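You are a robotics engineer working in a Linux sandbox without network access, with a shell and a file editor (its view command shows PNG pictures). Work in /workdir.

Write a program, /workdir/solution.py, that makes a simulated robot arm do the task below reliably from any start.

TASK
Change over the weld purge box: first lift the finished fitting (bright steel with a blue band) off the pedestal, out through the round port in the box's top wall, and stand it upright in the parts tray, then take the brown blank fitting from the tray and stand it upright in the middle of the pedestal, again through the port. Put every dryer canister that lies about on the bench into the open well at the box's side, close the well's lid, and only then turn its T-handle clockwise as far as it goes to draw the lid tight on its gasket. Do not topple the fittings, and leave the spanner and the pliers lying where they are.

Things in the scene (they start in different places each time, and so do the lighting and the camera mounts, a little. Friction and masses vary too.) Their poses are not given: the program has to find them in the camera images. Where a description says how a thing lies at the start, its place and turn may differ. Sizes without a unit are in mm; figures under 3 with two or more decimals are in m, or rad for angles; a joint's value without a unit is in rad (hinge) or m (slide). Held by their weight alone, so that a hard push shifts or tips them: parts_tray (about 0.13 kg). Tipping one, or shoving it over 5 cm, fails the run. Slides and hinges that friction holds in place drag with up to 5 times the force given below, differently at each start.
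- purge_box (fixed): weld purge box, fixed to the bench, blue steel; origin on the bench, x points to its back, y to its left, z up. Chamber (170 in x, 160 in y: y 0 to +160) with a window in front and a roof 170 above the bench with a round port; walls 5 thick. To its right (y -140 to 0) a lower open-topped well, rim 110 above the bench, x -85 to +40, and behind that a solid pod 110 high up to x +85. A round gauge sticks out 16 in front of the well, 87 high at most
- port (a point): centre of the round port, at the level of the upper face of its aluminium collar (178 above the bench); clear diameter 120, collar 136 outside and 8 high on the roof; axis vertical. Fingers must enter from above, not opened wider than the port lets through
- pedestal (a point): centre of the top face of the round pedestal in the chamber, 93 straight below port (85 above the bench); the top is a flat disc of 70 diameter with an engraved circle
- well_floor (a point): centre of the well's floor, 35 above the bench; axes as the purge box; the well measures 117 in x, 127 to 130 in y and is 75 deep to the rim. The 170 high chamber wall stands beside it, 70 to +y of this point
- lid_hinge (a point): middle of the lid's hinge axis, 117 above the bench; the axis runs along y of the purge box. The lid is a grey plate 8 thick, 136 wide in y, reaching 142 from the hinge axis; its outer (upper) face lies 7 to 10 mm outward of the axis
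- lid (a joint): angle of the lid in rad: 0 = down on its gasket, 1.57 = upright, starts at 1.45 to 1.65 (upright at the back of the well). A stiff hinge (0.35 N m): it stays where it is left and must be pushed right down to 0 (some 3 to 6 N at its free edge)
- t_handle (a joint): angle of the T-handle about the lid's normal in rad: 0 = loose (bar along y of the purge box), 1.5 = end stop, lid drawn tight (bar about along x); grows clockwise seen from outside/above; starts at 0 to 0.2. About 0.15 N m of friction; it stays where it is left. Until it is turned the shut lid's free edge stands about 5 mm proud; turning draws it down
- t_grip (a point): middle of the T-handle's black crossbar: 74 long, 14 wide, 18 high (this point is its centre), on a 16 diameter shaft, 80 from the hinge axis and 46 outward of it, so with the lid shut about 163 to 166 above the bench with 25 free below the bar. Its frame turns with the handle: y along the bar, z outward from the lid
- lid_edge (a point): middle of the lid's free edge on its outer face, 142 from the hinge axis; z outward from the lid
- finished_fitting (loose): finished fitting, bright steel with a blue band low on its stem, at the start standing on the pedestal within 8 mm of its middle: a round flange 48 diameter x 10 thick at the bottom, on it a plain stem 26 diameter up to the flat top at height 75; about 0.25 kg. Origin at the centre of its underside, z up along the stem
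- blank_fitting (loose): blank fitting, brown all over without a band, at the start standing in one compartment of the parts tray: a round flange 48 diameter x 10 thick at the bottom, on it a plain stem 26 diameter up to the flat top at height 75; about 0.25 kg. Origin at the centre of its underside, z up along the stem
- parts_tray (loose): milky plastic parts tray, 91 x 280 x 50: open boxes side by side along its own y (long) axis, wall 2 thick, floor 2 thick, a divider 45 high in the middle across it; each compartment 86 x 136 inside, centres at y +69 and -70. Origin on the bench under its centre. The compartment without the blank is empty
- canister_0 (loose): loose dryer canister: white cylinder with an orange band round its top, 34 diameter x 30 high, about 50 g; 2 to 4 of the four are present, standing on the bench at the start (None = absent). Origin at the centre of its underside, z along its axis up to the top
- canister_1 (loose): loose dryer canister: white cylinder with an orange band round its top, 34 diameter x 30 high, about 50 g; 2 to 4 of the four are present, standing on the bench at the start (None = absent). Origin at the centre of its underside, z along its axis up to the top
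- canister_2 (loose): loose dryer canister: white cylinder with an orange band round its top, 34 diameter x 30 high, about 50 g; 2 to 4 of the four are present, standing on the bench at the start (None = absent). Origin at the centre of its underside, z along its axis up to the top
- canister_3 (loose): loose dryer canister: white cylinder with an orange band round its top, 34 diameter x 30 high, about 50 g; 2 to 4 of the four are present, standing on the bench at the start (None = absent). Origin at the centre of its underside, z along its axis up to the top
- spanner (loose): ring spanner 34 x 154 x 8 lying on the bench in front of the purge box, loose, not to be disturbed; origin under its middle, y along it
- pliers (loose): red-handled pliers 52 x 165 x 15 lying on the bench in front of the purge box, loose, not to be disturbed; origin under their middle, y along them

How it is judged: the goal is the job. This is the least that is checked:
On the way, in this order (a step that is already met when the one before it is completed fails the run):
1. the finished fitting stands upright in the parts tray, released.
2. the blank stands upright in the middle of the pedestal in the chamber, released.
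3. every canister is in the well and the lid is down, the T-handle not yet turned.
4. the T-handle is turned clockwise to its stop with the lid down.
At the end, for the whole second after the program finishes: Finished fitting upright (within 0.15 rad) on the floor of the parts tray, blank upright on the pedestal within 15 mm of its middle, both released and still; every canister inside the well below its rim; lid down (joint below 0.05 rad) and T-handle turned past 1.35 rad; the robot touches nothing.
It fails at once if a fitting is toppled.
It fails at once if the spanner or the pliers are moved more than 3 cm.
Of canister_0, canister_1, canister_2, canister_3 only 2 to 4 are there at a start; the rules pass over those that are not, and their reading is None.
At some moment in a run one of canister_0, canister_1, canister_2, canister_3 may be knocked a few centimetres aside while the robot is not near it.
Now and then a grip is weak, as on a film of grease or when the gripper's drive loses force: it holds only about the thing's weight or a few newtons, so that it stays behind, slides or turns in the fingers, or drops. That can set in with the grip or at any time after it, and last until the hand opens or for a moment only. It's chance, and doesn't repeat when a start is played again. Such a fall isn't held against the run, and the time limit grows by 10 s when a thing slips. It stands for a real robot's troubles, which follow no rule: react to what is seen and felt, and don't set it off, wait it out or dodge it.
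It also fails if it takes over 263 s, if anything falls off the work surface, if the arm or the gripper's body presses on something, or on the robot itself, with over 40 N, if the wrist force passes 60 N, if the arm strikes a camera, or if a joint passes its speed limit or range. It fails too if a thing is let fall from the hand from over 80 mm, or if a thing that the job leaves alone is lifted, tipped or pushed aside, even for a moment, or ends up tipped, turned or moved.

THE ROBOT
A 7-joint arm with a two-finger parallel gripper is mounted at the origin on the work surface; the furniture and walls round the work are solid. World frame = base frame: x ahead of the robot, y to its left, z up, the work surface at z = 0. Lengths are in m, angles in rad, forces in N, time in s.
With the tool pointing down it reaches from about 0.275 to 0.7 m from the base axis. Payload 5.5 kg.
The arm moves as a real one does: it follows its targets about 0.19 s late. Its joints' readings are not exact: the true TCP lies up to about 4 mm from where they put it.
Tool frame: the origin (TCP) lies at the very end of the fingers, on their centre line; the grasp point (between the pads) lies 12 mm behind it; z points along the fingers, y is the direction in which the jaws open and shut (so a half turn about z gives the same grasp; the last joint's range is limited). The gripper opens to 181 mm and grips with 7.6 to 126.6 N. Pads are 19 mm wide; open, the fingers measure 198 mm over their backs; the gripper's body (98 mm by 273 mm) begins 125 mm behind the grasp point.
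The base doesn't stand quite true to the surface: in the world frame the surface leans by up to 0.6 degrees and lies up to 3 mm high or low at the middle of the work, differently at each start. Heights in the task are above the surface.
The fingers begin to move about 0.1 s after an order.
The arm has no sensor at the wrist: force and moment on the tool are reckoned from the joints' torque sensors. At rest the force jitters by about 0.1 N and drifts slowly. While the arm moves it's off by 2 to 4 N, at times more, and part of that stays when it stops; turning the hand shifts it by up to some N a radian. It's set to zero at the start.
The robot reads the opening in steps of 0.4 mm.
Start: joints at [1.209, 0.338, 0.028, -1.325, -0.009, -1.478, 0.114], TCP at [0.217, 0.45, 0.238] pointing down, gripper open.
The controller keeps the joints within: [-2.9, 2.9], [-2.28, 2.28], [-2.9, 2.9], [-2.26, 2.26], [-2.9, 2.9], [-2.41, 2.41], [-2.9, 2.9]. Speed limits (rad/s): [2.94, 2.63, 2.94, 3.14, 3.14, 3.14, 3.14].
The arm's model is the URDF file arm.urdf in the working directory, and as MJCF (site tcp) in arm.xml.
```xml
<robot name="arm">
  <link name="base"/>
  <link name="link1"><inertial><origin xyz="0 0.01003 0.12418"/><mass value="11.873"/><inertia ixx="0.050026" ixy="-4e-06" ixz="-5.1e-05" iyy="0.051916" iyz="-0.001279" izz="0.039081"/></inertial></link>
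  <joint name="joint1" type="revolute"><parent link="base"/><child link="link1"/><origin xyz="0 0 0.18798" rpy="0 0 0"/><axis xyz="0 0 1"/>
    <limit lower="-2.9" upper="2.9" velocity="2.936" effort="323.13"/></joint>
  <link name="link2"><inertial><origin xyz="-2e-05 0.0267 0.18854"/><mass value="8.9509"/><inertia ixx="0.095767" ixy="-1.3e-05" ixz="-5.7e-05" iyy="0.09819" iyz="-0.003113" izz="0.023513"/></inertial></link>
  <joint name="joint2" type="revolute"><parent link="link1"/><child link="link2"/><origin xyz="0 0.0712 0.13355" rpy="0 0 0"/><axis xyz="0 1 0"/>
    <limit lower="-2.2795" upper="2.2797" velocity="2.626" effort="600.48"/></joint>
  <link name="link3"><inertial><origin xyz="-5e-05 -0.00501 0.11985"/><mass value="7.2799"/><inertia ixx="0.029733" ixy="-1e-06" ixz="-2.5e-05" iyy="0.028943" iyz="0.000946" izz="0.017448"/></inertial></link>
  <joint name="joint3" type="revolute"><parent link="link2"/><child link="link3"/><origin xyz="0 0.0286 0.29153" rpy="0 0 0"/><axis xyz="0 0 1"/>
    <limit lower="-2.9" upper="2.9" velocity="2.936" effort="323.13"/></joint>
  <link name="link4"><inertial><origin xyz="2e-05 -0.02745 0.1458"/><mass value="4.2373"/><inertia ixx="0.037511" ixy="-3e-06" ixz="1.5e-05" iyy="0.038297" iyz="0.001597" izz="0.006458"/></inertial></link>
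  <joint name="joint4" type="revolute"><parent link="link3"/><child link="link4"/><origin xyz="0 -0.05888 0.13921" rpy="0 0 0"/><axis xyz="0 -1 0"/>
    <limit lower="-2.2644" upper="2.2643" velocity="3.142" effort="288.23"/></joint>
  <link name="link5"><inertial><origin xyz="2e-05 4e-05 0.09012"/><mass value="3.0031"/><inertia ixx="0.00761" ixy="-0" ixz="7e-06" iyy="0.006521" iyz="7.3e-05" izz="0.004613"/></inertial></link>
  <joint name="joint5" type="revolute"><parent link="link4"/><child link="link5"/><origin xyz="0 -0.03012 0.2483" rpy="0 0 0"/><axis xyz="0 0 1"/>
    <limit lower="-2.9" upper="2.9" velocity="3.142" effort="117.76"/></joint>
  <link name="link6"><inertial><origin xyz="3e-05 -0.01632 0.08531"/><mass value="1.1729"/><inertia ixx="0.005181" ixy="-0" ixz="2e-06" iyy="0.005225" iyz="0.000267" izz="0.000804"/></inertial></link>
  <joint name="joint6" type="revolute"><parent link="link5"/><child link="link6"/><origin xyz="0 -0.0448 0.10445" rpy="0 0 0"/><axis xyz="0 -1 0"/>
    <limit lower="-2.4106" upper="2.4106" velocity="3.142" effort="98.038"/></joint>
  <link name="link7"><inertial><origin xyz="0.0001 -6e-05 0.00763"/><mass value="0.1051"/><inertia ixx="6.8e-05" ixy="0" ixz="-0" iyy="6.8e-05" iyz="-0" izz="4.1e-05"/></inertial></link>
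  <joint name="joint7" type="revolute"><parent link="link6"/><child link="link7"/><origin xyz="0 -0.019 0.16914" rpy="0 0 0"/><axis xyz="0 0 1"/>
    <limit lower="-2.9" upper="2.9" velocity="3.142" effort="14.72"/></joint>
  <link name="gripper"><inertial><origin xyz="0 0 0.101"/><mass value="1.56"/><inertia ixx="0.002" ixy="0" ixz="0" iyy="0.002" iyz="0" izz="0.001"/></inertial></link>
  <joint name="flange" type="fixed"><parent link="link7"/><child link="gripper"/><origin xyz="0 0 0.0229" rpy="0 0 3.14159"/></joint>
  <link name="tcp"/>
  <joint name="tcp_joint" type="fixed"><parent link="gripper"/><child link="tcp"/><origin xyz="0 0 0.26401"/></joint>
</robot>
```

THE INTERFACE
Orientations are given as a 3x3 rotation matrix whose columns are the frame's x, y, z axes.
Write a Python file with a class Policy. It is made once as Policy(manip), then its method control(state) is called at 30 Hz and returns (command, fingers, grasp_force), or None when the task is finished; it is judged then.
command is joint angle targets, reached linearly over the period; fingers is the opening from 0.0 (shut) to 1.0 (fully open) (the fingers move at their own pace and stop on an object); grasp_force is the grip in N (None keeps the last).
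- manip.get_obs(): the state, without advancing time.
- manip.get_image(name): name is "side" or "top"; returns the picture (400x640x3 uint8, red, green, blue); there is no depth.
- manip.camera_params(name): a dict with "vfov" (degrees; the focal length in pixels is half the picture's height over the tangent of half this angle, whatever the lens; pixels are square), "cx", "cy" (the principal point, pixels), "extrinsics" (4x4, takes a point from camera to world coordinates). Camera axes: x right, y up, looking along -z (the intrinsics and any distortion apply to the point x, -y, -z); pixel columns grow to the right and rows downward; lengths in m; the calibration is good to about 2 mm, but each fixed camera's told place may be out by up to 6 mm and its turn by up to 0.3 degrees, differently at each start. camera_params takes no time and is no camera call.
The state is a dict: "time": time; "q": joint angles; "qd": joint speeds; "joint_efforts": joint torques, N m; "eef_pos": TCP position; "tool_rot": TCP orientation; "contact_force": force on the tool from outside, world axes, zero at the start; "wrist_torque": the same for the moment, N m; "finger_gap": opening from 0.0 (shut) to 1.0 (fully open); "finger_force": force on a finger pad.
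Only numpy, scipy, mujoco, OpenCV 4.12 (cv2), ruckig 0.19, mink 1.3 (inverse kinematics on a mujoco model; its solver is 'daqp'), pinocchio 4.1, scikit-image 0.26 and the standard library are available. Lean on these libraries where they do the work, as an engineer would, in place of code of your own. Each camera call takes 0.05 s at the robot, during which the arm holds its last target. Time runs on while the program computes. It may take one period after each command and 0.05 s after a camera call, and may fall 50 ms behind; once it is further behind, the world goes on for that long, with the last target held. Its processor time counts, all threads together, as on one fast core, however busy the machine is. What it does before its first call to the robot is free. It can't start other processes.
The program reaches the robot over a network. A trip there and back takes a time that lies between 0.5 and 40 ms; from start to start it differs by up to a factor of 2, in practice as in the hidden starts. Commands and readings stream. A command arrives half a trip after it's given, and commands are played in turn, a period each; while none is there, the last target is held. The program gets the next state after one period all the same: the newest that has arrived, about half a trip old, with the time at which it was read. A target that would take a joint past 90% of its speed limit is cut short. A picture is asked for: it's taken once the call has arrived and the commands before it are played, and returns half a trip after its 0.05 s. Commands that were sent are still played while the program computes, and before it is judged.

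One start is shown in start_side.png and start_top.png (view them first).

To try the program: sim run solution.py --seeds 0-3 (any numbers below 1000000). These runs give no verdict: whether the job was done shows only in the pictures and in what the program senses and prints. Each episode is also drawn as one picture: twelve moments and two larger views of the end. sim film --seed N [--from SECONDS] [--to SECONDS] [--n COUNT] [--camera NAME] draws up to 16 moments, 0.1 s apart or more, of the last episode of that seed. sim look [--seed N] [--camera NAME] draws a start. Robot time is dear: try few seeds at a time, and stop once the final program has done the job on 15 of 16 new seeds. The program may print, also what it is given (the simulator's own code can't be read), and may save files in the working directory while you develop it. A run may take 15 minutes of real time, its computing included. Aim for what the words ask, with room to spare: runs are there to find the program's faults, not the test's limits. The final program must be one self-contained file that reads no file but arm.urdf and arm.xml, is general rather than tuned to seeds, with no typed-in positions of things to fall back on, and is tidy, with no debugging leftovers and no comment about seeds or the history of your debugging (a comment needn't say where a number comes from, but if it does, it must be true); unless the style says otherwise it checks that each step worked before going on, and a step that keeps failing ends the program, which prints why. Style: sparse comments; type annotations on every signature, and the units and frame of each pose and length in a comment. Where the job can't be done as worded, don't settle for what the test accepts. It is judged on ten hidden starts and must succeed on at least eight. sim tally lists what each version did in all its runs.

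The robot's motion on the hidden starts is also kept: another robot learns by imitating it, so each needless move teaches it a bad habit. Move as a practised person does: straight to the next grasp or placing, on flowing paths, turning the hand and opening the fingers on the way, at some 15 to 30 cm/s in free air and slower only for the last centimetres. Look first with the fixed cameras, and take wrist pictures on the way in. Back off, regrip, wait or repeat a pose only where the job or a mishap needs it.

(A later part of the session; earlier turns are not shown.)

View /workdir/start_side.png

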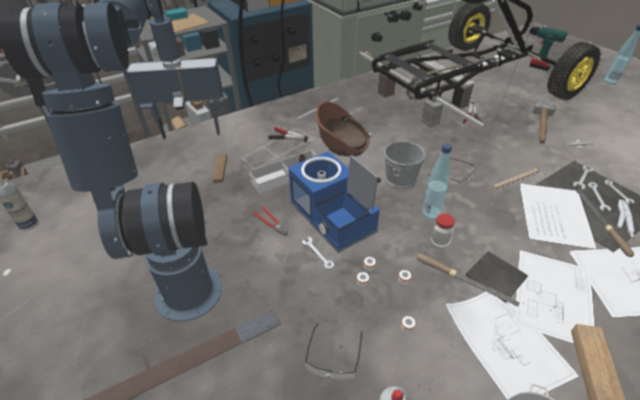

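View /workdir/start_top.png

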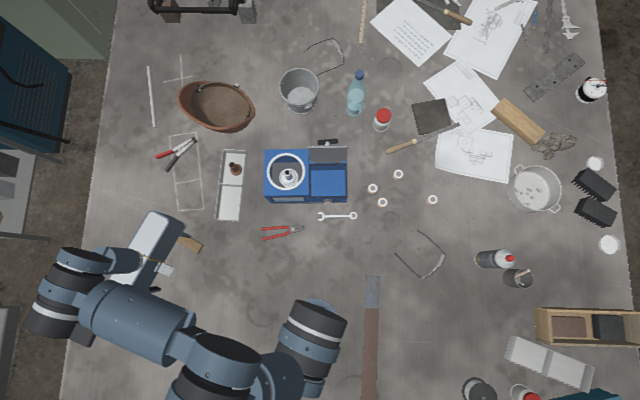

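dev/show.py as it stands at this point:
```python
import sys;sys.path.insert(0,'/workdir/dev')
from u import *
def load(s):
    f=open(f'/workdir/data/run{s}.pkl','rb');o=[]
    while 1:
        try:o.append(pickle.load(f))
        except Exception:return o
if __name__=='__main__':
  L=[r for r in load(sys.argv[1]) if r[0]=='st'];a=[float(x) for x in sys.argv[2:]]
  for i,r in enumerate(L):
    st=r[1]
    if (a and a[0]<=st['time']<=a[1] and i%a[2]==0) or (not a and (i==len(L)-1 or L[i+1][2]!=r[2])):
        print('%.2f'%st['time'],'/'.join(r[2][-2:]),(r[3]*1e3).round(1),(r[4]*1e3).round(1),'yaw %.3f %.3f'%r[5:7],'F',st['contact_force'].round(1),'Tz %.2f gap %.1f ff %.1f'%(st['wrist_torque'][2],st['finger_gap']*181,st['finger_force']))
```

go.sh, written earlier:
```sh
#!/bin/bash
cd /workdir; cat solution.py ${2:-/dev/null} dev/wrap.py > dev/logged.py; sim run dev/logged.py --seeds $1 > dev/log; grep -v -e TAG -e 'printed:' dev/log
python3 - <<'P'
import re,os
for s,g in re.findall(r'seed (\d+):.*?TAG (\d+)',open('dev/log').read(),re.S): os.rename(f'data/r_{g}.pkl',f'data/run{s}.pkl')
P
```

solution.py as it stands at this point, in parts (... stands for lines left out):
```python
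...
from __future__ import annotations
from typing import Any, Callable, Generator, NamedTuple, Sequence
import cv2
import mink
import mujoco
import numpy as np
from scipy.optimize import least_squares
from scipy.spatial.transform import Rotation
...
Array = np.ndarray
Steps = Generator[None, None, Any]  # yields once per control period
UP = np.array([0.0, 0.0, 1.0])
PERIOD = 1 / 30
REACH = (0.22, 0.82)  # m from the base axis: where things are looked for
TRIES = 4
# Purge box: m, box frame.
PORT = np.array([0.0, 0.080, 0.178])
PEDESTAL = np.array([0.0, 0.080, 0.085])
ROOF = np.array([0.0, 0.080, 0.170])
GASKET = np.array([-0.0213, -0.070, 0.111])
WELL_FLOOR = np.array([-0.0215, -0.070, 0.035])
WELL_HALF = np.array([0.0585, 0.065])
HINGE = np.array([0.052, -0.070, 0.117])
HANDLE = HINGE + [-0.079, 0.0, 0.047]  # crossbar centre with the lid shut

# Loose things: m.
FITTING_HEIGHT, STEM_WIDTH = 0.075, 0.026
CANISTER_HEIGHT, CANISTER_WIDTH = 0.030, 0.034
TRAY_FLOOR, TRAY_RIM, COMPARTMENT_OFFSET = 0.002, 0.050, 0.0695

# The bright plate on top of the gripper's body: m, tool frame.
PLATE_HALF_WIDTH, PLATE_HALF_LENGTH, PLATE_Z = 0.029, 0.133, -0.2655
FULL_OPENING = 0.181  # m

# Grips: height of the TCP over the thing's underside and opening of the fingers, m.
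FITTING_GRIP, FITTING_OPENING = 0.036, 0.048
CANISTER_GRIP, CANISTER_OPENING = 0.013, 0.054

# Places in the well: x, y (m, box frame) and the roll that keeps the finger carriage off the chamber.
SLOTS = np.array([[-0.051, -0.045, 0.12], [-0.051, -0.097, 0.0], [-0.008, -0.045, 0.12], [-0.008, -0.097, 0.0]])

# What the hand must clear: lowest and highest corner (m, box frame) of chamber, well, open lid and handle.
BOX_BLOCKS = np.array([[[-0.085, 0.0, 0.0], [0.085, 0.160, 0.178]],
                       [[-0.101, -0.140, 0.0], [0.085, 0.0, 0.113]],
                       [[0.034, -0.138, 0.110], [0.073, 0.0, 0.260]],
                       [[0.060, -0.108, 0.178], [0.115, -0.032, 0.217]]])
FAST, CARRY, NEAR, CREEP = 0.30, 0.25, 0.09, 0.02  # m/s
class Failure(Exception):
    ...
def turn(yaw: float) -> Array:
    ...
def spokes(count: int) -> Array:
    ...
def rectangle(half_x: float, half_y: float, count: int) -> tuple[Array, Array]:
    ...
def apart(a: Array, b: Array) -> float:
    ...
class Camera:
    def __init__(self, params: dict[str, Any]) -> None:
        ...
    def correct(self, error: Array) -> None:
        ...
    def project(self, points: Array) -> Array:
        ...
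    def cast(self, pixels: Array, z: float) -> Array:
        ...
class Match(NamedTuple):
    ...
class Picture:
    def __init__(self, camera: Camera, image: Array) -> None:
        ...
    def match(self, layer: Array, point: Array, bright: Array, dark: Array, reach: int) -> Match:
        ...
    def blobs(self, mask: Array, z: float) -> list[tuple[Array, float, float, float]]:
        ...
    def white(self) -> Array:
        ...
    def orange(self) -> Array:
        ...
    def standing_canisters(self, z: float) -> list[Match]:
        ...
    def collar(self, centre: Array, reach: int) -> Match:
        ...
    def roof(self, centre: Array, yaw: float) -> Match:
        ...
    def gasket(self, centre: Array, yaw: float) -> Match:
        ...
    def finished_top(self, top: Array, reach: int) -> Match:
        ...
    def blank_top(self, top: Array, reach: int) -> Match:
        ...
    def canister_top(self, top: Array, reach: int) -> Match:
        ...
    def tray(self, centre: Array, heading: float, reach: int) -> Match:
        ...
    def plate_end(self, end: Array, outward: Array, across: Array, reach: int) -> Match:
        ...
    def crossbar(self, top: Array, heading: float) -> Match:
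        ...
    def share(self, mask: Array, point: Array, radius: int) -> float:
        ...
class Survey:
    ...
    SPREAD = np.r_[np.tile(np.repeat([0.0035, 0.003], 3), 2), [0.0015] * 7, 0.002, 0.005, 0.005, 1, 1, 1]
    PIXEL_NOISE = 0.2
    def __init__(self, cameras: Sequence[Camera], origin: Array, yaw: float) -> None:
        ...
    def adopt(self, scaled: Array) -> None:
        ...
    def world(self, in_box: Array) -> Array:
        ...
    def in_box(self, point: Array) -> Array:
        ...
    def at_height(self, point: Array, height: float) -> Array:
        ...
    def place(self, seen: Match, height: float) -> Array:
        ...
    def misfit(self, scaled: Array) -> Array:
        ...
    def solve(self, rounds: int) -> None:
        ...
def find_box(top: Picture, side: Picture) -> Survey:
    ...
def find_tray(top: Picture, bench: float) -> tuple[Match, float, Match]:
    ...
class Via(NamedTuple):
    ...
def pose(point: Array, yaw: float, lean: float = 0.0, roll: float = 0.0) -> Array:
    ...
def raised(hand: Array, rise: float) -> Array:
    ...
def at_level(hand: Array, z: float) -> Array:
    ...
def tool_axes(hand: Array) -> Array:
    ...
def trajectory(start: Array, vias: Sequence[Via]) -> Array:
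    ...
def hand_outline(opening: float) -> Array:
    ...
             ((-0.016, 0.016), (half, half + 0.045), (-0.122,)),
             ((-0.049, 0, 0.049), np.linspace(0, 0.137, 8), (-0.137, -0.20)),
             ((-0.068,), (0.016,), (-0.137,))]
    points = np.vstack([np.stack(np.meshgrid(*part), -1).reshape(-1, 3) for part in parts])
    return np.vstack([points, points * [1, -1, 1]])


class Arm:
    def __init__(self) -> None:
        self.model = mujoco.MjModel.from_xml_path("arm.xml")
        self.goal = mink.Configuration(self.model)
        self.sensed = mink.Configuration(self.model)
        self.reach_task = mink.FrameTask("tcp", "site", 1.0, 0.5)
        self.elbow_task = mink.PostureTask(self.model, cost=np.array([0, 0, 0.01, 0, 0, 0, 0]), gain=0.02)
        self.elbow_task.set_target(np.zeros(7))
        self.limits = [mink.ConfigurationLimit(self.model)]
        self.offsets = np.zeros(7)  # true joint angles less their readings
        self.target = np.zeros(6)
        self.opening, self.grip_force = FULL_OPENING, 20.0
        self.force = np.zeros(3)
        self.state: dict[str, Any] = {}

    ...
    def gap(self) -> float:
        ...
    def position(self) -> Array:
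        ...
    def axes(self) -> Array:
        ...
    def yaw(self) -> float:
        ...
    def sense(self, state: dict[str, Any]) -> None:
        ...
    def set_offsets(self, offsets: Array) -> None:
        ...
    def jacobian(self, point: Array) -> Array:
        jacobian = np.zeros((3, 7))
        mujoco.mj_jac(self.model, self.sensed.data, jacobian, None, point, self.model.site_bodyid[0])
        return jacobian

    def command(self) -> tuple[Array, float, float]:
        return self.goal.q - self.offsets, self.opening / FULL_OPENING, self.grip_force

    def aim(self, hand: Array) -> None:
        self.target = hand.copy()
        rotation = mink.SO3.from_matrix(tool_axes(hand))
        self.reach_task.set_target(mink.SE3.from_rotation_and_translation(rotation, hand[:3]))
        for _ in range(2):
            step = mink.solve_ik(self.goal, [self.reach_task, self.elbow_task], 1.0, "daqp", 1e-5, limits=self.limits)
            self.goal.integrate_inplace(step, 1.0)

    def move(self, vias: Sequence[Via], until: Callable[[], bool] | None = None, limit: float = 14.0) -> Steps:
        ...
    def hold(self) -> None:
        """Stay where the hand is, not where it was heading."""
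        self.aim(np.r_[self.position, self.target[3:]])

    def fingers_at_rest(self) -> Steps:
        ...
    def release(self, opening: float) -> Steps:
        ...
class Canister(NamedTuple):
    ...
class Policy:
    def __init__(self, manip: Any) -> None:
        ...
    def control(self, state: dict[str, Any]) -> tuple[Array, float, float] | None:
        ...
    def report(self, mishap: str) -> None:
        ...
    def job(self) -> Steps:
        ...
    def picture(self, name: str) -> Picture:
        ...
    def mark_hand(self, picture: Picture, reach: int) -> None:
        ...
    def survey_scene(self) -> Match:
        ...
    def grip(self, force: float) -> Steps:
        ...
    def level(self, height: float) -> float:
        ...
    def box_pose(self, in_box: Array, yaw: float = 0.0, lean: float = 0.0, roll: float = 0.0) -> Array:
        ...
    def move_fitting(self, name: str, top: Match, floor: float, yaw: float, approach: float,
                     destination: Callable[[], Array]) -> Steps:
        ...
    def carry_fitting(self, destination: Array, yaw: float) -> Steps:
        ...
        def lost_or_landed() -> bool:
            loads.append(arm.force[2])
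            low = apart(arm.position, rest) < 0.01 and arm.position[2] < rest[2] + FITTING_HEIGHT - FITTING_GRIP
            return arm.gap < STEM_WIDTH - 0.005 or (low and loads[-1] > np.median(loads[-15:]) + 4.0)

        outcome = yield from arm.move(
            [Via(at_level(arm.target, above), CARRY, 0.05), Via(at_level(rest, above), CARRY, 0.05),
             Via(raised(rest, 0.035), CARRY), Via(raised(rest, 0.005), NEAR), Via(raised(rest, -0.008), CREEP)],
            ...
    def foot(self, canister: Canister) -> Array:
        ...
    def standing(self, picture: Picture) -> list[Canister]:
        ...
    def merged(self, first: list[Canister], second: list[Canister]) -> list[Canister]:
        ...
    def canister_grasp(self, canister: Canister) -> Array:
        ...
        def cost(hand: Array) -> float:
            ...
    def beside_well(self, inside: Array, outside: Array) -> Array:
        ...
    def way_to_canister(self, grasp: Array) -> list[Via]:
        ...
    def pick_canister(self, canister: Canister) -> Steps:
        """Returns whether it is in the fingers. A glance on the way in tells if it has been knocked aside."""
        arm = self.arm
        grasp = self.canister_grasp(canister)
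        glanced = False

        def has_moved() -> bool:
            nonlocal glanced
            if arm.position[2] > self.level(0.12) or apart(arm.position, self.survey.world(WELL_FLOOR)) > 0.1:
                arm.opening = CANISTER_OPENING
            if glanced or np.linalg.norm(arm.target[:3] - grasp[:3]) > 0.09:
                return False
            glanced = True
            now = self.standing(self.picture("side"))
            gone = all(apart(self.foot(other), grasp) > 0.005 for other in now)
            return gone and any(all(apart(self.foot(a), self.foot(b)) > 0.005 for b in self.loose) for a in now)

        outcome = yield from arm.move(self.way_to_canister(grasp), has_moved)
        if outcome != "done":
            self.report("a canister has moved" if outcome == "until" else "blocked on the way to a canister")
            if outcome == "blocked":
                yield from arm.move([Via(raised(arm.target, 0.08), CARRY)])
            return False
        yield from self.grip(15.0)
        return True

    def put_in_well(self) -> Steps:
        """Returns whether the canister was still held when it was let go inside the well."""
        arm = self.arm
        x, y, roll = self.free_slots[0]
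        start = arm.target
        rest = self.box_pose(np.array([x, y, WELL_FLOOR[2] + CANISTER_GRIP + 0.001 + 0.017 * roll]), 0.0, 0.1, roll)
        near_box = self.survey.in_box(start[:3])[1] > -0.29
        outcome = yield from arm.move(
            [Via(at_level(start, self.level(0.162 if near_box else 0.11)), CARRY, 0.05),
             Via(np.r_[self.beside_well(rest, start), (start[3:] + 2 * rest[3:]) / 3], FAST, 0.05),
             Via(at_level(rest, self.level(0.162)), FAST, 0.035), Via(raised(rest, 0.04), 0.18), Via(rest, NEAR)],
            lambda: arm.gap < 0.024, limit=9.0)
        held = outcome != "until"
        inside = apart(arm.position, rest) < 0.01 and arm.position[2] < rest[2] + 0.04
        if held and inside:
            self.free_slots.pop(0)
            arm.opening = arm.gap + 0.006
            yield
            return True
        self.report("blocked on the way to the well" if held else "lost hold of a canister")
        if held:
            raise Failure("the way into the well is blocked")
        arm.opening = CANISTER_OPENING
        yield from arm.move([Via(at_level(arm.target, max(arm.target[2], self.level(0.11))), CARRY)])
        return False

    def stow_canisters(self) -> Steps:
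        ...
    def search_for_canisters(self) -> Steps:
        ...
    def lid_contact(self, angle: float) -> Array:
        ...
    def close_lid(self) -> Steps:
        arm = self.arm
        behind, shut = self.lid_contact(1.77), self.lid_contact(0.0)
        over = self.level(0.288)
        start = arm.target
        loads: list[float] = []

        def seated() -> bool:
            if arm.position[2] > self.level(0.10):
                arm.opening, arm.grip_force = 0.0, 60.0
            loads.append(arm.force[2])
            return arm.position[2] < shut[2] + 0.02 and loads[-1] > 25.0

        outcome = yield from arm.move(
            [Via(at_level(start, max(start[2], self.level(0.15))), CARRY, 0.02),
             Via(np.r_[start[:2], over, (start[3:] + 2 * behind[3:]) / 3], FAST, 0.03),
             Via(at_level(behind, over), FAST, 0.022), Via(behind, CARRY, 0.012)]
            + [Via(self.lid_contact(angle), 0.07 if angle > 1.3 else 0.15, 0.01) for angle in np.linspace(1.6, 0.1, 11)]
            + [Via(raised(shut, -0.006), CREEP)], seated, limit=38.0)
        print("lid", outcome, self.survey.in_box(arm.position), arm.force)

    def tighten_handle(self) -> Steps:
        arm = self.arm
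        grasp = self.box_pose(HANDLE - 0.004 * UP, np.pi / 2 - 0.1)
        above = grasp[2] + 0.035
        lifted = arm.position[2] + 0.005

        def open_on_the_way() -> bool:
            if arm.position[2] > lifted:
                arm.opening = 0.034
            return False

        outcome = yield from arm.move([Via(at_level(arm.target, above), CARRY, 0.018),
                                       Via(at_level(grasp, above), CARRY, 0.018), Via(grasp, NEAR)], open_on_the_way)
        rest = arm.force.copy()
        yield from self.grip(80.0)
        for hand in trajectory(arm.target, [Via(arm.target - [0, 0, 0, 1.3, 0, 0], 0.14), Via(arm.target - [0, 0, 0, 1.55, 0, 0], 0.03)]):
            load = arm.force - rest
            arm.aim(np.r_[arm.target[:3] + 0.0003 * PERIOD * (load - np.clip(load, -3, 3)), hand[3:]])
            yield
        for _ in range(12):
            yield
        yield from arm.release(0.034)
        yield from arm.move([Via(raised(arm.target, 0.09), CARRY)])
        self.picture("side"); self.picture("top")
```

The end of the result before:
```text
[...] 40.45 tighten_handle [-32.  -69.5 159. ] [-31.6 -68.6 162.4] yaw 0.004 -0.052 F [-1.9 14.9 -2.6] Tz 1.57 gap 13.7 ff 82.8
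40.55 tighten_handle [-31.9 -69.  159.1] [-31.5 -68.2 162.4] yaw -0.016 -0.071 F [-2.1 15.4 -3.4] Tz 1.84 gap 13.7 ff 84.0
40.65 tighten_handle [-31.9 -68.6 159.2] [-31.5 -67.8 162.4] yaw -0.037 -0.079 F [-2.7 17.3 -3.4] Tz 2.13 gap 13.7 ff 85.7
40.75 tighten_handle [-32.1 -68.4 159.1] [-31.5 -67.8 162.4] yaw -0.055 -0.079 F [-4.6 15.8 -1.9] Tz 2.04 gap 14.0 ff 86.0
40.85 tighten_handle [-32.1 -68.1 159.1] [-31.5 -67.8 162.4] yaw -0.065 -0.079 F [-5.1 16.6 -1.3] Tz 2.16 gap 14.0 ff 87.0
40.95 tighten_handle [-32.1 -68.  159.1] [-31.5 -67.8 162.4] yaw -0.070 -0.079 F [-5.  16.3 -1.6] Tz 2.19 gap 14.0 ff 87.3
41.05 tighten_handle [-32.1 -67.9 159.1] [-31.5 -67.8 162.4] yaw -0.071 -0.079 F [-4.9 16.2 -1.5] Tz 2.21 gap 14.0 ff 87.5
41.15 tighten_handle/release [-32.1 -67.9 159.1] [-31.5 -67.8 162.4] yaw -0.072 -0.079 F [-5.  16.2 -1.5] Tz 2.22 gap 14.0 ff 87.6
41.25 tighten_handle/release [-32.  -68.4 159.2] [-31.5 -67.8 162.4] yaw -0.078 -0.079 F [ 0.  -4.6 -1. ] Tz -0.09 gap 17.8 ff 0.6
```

```bash
cd /workdir/dev; cat > dyn.py <<'E'
from show import *
L=[r for r in load(sys.argv[1]) if r[0]=='st' and r[-1] is not None]
t=np.array([r[1]['time'] for r in L]);q=np.array([r[1]['q'] for r in L]);c=np.array([r[-1][0] for r in L])
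tc=np.r_[t[1:],t[-1]+1/30]
im=np.full((1400,1900,3),255,np.uint8)
for k,j in enumerate((0,1,3,5)):
    best=min((np.abs(np.interp(t-d,tc,c[:,j])-q[:,j]).mean(),d) for d in np.arange(.05,.35,.005));print(j,best)
    tt=np.arange(0,t[-1],.005);u=np.interp(tt,tc,c[:,j])
    from scipy.signal import lfilter
    def f(d,ta):
        a=np.exp(-.005/ta);return np.interp(t-d,tt,lfilter([1-a],[1,-a],u-u[0])+u[0])
    b=min((np.abs(f(d,ta)-q[:,j]).mean(),d,ta) for d in np.arange(.0,.25,.01) for ta in np.arange(.01,.2,.01));print(b)
    ref=f(.13,.07);e=q[:,j]-ref;v=np.gradient(ref,t)
    y0=175+350*k;cv2.line(im,(0,y0),(1900,y0),(0,0,0))
    for g in(-100,100):cv2.line(im,(0,y0+g),(1900,y0+g),(200,200,200))
    for s,col in((e*1e4,(0,0,255)),(v*200,(255,0,0))): cv2.polylines(im,[np.c_[t*80,y0-s].astype(np.int32)],0,col,1,cv2.LINE_AA)
cv2.imwrite('../pics/z.png',im)
E
python3 dyn.py 3
```

View /workdir/pics/z.png

```text
0 (np.float64(0.0026820775437589295), np.float64(0.2149999999999999))
(np.float64(0.0022381892926526628), np.float64(0.12), np.float64(0.09999999999999999))
1 (np.float64(0.00252713993297687), np.float64(0.21999999999999992))
(np.float64(0.002252108011572524), np.float64(0.15), np.float64(0.08))
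3 (np.float64(0.0037149843448983145), np.float64(0.2149999999999999))
(np.float64(0.0021313230118428384), np.float64(0.12), np.float64(0.09999999999999999))
5 (np.float64(0.00462556321413325), np.float64(0.2099999999999999))
(np.float64(0.0019974943989692034), np.float64(0.1), np.float64(0.12))
```

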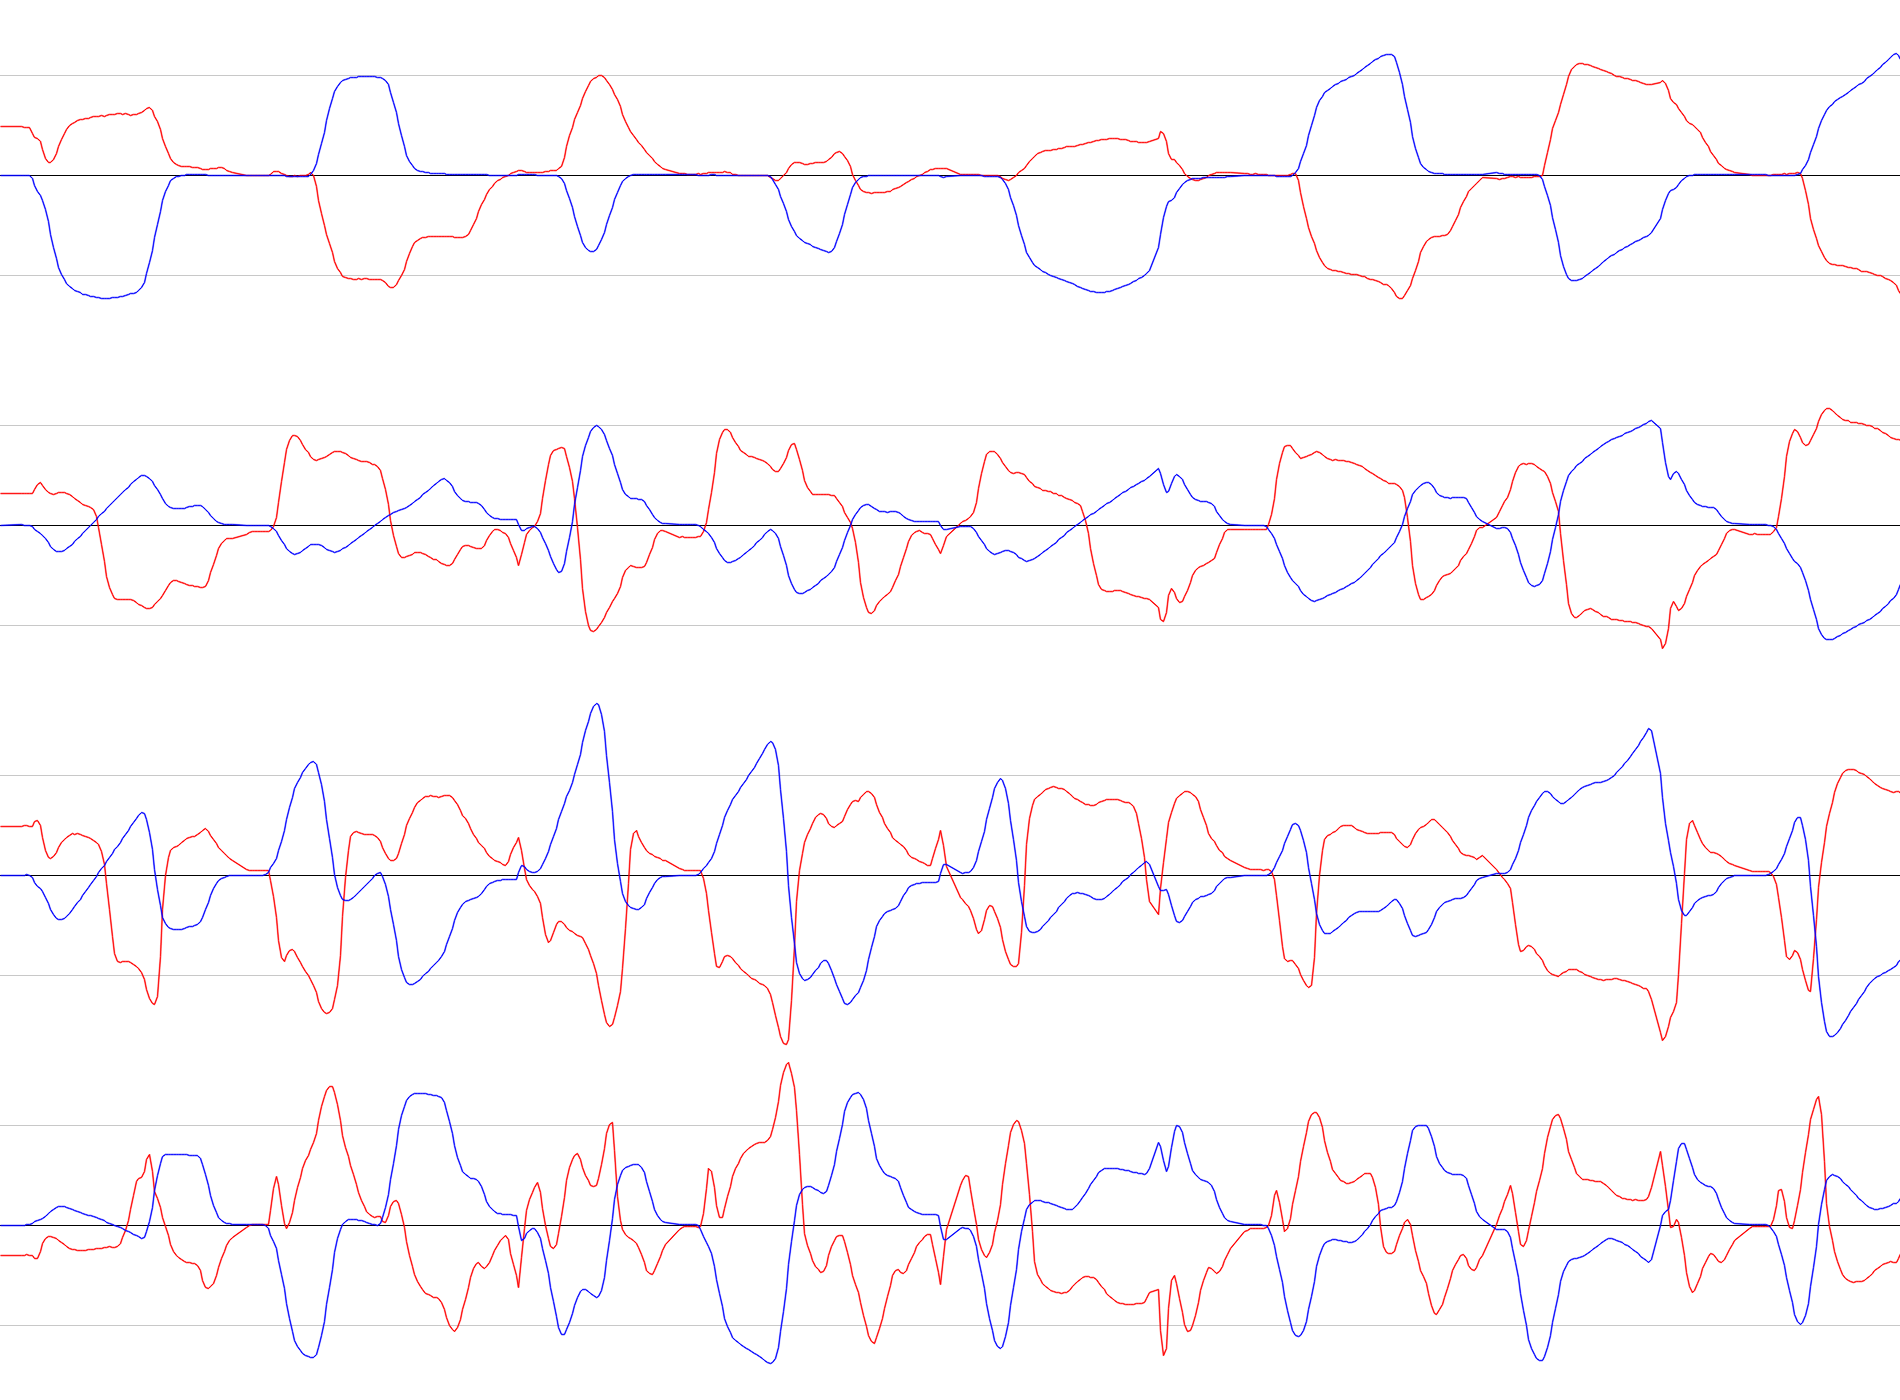

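```bash
cd /workdir; cat > dev/ed.py <<'E'
class Ed:
    def __init__(s): s.t=open('/workdir/solution.py').read()
    def r(s,a,b):
        assert s.t.count(a)==1,(s.t.count(a),a); s.t=s.t.replace(a,b)
    def between(s,a,b,new):
        i=s.t.index(a); j=s.t.index(b,i) if b else len(s.t); s.t=s.t[:i]+new+s.t[j:]
    def save(s): open('/workdir/solution.py','w').write(s.t)
E
cd dev; python3 - <<'E'
from ed import Ed
e=Ed()
e.r('''class Arm:
''','''class Arm:
    FRICTION_LEAD = np.array([0.0035, 0.0037, 0.0, 0.0037, 0.0, 0.0005, 0.0])  # rad of servo error lost to friction

''')
e.r('''        self.target = np.zeros(6)
''','''        self.lead = np.zeros(7)
        self.target = np.zeros(6)
''')
e.r("self.goal.q - self.offsets,","self.goal.q - self.offsets + self.lead,")
e.r('''        for _ in range(2):
            step = mink''','''        before = self.goal.q
        for _ in range(2):
            step = mink''')
e.r('''            self.goal.integrate_inplace(step, 1.0)
''','''            self.goal.integrate_inplace(step, 1.0)
        self.lead = np.clip(self.lead + lead_gain * (self.goal.q - before), -self.FRICTION_LEAD, self.FRICTION_LEAD)
''')
e.r("def aim(self, hand: Array) -> None:","def aim(self, hand: Array, lead_gain: float = 3.0) -> None:")
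e.r("self.aim(np.r_[self.position, self.target[3:]])","self.aim(np.r_[self.position, self.target[3:]], lead_gain=0.0)")
e.r("HINGE = np.array([0.052,","HINGE = np.array([0.050,")
e.r("HINGE + [-0.079, 0.0, 0.047]","HINGE + [-0.080, 0.0, 0.046]")
e.r('''            return arm.gap < STEM_WIDTH - 0.005 or (low''','''            if apart(arm.position, rest) < 0.01 and arm.position[2] < rest[2] + 0.055:
                arm.grip_force = 10.0  # the stem then slides on landing instead of jarring the arm
            return arm.gap < STEM_WIDTH - 0.005 or (low''')
e.r("Via(raised(rest, 0.005), NEAR)","Via(raised(rest, 0.004), NEAR)")
e.r("CANISTER_GRIP + 0.001 + 0.017 * roll","CANISTER_GRIP + 0.002 + 0.017 * roll")
e.r("self.grip(15.0)","self.grip(12.0)")
e.r("raised(shut, -0.006)","raised(shut, -0.008)")
e.between('''        print("lid"''',None,'''        print("lid", outcome, self.survey.in_box(arm.position), arm.force)
        if arm.position[2] > shut[2] + 0.006 or max(loads[-15:]) < min(loads) + 2.0:
            raise Failure("the lid does not go down")

    def tighten_handle(self) -> Steps:
        arm = self.arm
        grasp = self.box_pose(HANDLE - 0.004 * UP, np.pi / 2 - 0.1)
        above = grasp[2] + 0.035
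        lifted = arm.position[2] + 0.003

        def open_on_the_way() -> bool:
            if arm.position[2] > lifted:
                arm.opening = HANDLE_OPENING
            return False

        outcome = yield from arm.move([Via(at_level(arm.target, above), CARRY, 0.018),
                                       Via(at_level(grasp, above), CARRY, 0.018), Via(grasp, NEAR)], open_on_the_way)
        if outcome == "blocked":
            raise Failure("the way to the T-handle is blocked")
        for _ in range(TRIES):
            tight = yield from self.turn_handle()
            print("handle", self.survey.in_box(arm.position), arm.force, arm.yaw - self.survey.yaw)
            lag = np.arctan(np.clip(arm.gap - BAR_WIDTH, 0, 0.02) / PAD_WIDTH)  # of a bar that has prised the pads apart
            yield from arm.release(max(HANDLE_OPENING, arm.gap + 0.012))
            if tight:
                yield from arm.move([Via(raised(arm.target, 0.06), CARRY)])
                return
            self.report("the T-handle did not reach its stop")
            yield from arm.move([Via(pose(arm.target[:3], min(arm.yaw + lag, grasp[3])), 0.14)])
        raise Failure("the T-handle could not be turned to its stop")

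    def turn_handle(self) -> Steps:
        """Grip the bar and turn it, giving way to side loads. Returns whether the end stop was felt."""
        arm = self.arm
        unloaded, idle_torque = arm.force, arm.state["wrist_torque"][2]
        yield from self.grip(90.0)
        arm.hold()
        stop = self.survey.yaw + np.pi / 2 - HANDLE_STOP
        yaws = trajectory(arm.target, [Via(pose(arm.target[:3], min(stop + 0.08, arm.target[3])), 0.17),
                                       Via(pose(arm.target[:3], stop - 0.12), 0.035)])[:, 3]
        tight = False
        for yaw in np.r_[yaws, [yaws[-1]] * 10]:
            if abs(arm.gap - BAR_WIDTH) > 0.004:
                break
            tight = arm.yaw < stop + 0.05 and arm.state["wrist_torque"][2] - idle_torque > 1.1
            if tight:
                break
            load = arm.force - unloaded
            arm.aim(pose(arm.target[:3] + 0.0003 * PERIOD * (load - np.clip(load, -3, 3)), yaw), lead_gain=0.0)
            yield
        arm.aim(pose(arm.target[:3], arm.yaw), lead_gain=0.0)
        return tight
''')
e.r('''with the lid shut
''','''with the lid shut
BAR_WIDTH = 0.014
HANDLE_STOP = 1.5  # rad
''')
e.r("FULL_OPENING = 0.181  # m","FULL_OPENING, PAD_WIDTH = 0.181, 0.019  # m")
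e.r("0.013, 0.054\n","0.013, 0.054\nHANDLE_OPENING = 0.034\n")
e.r("arm.aim(pose(arm.target[:3], arm.yaw), lead_gain=0.0)","arm.aim(pose(arm.target[:3], min(arm.yaw, arm.target[3] + 0.05)), lead_gain=0.0)")
e.save()
E
cd ..; dev/go.sh 0-2; python3 dev/show.py 0;  python3 dev/show.py 0 3.3 4.2 2
```

```text
seed 0: ran (40.0 s, 0.07 s of it while the program computed)
  peaks (forces smoothed over 0.04 s; joint_speed as a share of its limit): {'wrist_N': 18.76, 'joint_speed': 0.86}
    lid done [-0.06728737 -0.07201421  0.11897263] [-4.45428789  5.8254577  18.60689941]
    handle [-0.0325133  -0.06870337  0.15517796] [ 6.48661281  5.23593629 -1.24604085] 0.025037841528545116
    Changeover complete.
seed 1: stopped at 10.77 s: the arm or the gripper's body pressed on something with over 40 N (10.77 s, 0.1 s of it while the program computed)
  peaks (forces smoothed over 0.04 s; joint_speed as a share of its limit): {'wrist_N': 56.33, 'joint_speed': 0.74}
seed 2: stopped at 44.80 s: the arm or the gripper's body pressed on something with over 40 N (44.8 s, 0.09 s of it while the program computed)
  peaks (forces smoothed over 0.04 s; joint_speed as a share of its limit): {'wrist_N': 45.89, 'joint_speed': 0.71}
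    4.3 s: lost hold of the finished fitting
    13.6 s: lost hold of the blank
    19.5 s: looking for a missing canister
seed 0 drawn, picture: /workdir/pics/film_20_0.png
seed 1 drawn, picture: /workdir/pics/film_20_1.png
seed 2 drawn, picture: /workdir/pics/film_20_2.png
3 run
3.38 move_fitting/move [  2.4  80.8 119.1] [  4.   83.5 121. ] yaw 1.575 1.578 F [-2.4  0.1 -0.4] Tz 0.04 gap 48.2 ff 0.0
3.44 move_fitting/grip [  2.4  80.9 119. ] [  4.   83.5 121. ] yaw 1.575 1.578 F [-2.5  0.1 -0.5] Tz 0.04 gap 48.2 ff 0.0
3.74 grip/fingers_at_rest [  0.9  79.5 118. ] [  2.7  81.9 120.1] yaw 1.573 1.576 F [-2.9  0.4  0.1] Tz 0.03 gap 25.4 ff 22.0
7.38 carry_fitting/move [-140.4  442.9   37.8] [-137.   443.9   35.7] yaw 1.580 1.576 F [-3.  -0.  -3.1] Tz 0.05 gap 25.4 ff 10.0
7.58 move_fitting/release [-140.8  443.    34.4] [-140.3  443.    37. ] yaw 1.581 1.576 F [-1.6  0.6  0.2] Tz 0.02 gap 30.3 ff 0.0
9.81 move_fitting/move [ 20.1 449.8  35.3] [ 22.7 449.4  38. ] yaw 1.580 1.576 F [-3.  -0.5 -0.4] Tz 0.08 gap 48.2 ff 0.0
9.88 move_fitting/grip [ 19.8 449.9  35.1] [ 22.7 449.4  38. ] yaw 1.580 1.576 F [-3.  -0.3 -0.4] Tz 0.07 gap 48.2 ff 0.0
10.18 grip/fingers_at_rest [ 19.6 450.2  35.2] [ 22.6 449.9  38.4] yaw 1.581 1.577 F [-3.1  0.2  1.9] Tz 0.06 gap 25.4 ff 22.0
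13.95 carry_fitting/move [ -2.5  81.1 116.6] [  0.   80.  114.5] yaw 1.581 1.577 F [-4.1  0.7 -2.8] Tz 0.05 gap 25.8 ff 10.0
14.15 move_fitting/release [ -2.9  81.3 113.9] [ -2.4  81.  116.1] yaw 1.580 1.577 F [-3.4  1.1  0.1] Tz 0.02 gap 30.3 ff 0.0
17.79 pick_canister/move [ 127.8 -173.7   10.5] [ 129.6 -176.3   13. ] yaw 1.748 1.745 F [-5.3 -1.2 -0.3] Tz 0.20 gap 53.9 ff 0.0
17.86 pick_canister/grip [ 127.6 -173.6   10.1] [ 129.6 -176.3   13. ] yaw 1.748 1.745 F [-5.3 -0.9 -0.5] Tz 0.18 gap 53.9 ff 0.0
18.16 grip/fingers_at_rest [ 127.2 -173.6    9.4] [ 129.4 -176.4   12.5] yaw 1.747 1.745 F [-4.9 -1.  -0.2] Tz 0.18 gap 33.0 ff 12.0
21.56 put_in_well/move [-53.9 -46.1  49.7] [-51. -45.  52.] yaw -0.004 0.000 F [ 6.  -5.8  0.3] Tz -0.59 gap 33.0 ff 12.0
21.59 stow_canisters/put_in_well [-53.8 -46.1  49.9] [-51. -45.  52.] yaw -0.003 0.000 F [ 6.1 -5.9  0.3] Tz -0.61 gap 33.0 ff 12.0
24.73 pick_canister/move [ -61.8 -340.3   10.6] [ -57.7 -339.7   13. ] yaw -0.004 0.000 F [ 6.2 -6.9  1.3] Tz -0.50 gap 53.9 ff 0.0
24.80 pick_canister/grip [ -61.9 -340.4   10.6] [ -57.7 -339.7   13. ] yaw -0.004 0.000 F [ 6.2 -6.6  1.2] Tz -0.50 gap 53.9 ff 0.0
25.11 grip/fingers_at_rest [ -61.4 -339.8    9.9] [ -56.9 -339.    12.4] yaw -0.003 0.000 F [ 6.2 -6.8  1. ] Tz -0.49 gap 33.0 ff 12.0
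27.98 put_in_well/move [-53.2 -95.3  48. ] [-51. -97.  50.] yaw 0.003 0.000 F [ 5.3 -5.9  0.4] Tz -0.43 gap 33.0 ff 12.0
28.01 stow_canisters/put_in_well [-53.2 -95.3  48. ] [-51. -97.  50.] yaw 0.003 0.000 F [ 5.3 -6.   0.4] Tz -0.43 gap 33.0 ff 12.0
33.24 close_lid/move [-67.3 -72.  119. ] [-67. -70. 117.] yaw 1.574 1.571 F [-4.6  5.7 18.6] Tz 0.18 gap 0.4 ff 8.9
34.94 tighten_handle/move [-32.2 -70.6 156.4] [-30. -70. 159.] yaw 1.470 1.471 F [-1.9  0.2  0.7] Tz 0.03 gap 34.1 ff 0.0
35.01 turn_handle/grip [-32.3 -70.6 156.3] [-30. -70. 159.] yaw 1.470 1.471 F [-2.   0.3  0.6] Tz 0.02 gap 34.1 ff 0.0
35.32 grip/fingers_at_rest [-31.2 -70.6 156.3] [-30.  -70.1 159.2] yaw 1.470 1.470 F [-0.5 -2.1 -2.2] Tz -0.07 gap 13.7 ff 92.6
37.25 tighten_handle/turn_handle [-32.5 -68.8 155.2] [-27.9 -70.7 160.1] yaw 0.033 -0.029 F [ 6.6  3.  -1.5] Tz 0.89 gap 13.7 ff 96.2
37.45 tighten_handle/release [-32.6 -68.8 155.2] [-27.9 -70.7 160.1] yaw 0.005 0.021 F [ 7.4 -6.3 -0. ] Tz -0.44 gap 18.2 ff 0.0
38.65 tighten_handle/move [-26.8 -72.4 222.4] [-27.9 -70.8 220.1] yaw 0.018 0.021 F [ 7.4 -7.1 -1. ] Tz -0.47 gap 34.1 ff 0.0
38.68  [-26.7 -72.4 222.5] [-27.9 -70.8 220.1] yaw 0.018 0.021 F [ 7.5 -7.  -0.9] Tz -0.46 gap 34.1 ff 0.0
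3.34 move_fitting/move [  2.5  80.8 119.1] [  4.   83.5 121. ] yaw 1.575 1.578 F [-2.4  0.2 -0.4] Tz 0.03 gap 48.2 ff 0.0
3.41 move_fitting/grip [  2.4  80.9 119. ] [  4.   83.5 121. ] yaw 1.575 1.578 F [-2.5  0.1 -0.4] Tz 0.03 gap 48.2 ff 0.0
3.48 grip/fingers_at_rest [  0.9  79.4 118. ] [  2.7  81.9 120.1] yaw 1.573 1.576 F [-2.6  0.2 -0.3] Tz 0.04 gap 48.2 ff 0.0
3.67 grip/fingers_at_rest [  0.9  79.5 118. ] [  2.7  81.9 120.1] yaw 1.573 1.576 F [-7.9  1.7  0.8] Tz 0.03 gap 25.4 ff 21.1
3.74 grip/fingers_at_rest [  0.9  79.5 118. ] [  2.7  81.9 120.1] yaw 1.573 1.576 F [-2.9  0.4  0.1] Tz 0.03 gap 25.4 ff 22.0
3.81 carry_fitting/move [  0.9  79.5 117.9] [  2.7  81.9 123. ] yaw 1.573 1.576 F [-2.8  0.2  0.2] Tz 0.04 gap 25.4 ff 22.0
3.88 carry_fitting/move [  1.   79.5 118. ] [  2.7  81.9 128.2] yaw 1.573 1.576 F [-2.8  0.1  0.4] Tz 0.03 gap 25.4 ff 22.0
3.94 carry_fitting/move [  1.   79.4 118. ] [  2.7  81.9 138.2] yaw 1.573 1.576 F [-3.2  1.1  0.7] Tz 0.02 gap 25.4 ff 22.0
4.01 carry_fitting/move [  0.1  79.1 119.3] [  2.7  81.9 152.2] yaw 1.573 1.576 F [-3.5  0.9 -4.7] Tz 0.01 gap 25.4 ff 22.0
4.08 carry_fitting/move [  0.1  79.  125.2] [  2.7  81.9 168.8] yaw 1.572 1.576 F [-3.9  1.  -5. ] Tz 0.01 gap 25.4 ff 22.0
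4.14 carry_fitting/move [  1.8  79.6 135.5] [  2.7  81.9 185.4] yaw 1.572 1.576 F [-2.7  0.7 -3.9] Tz 0.02 gap 25.4 ff 22.0
```

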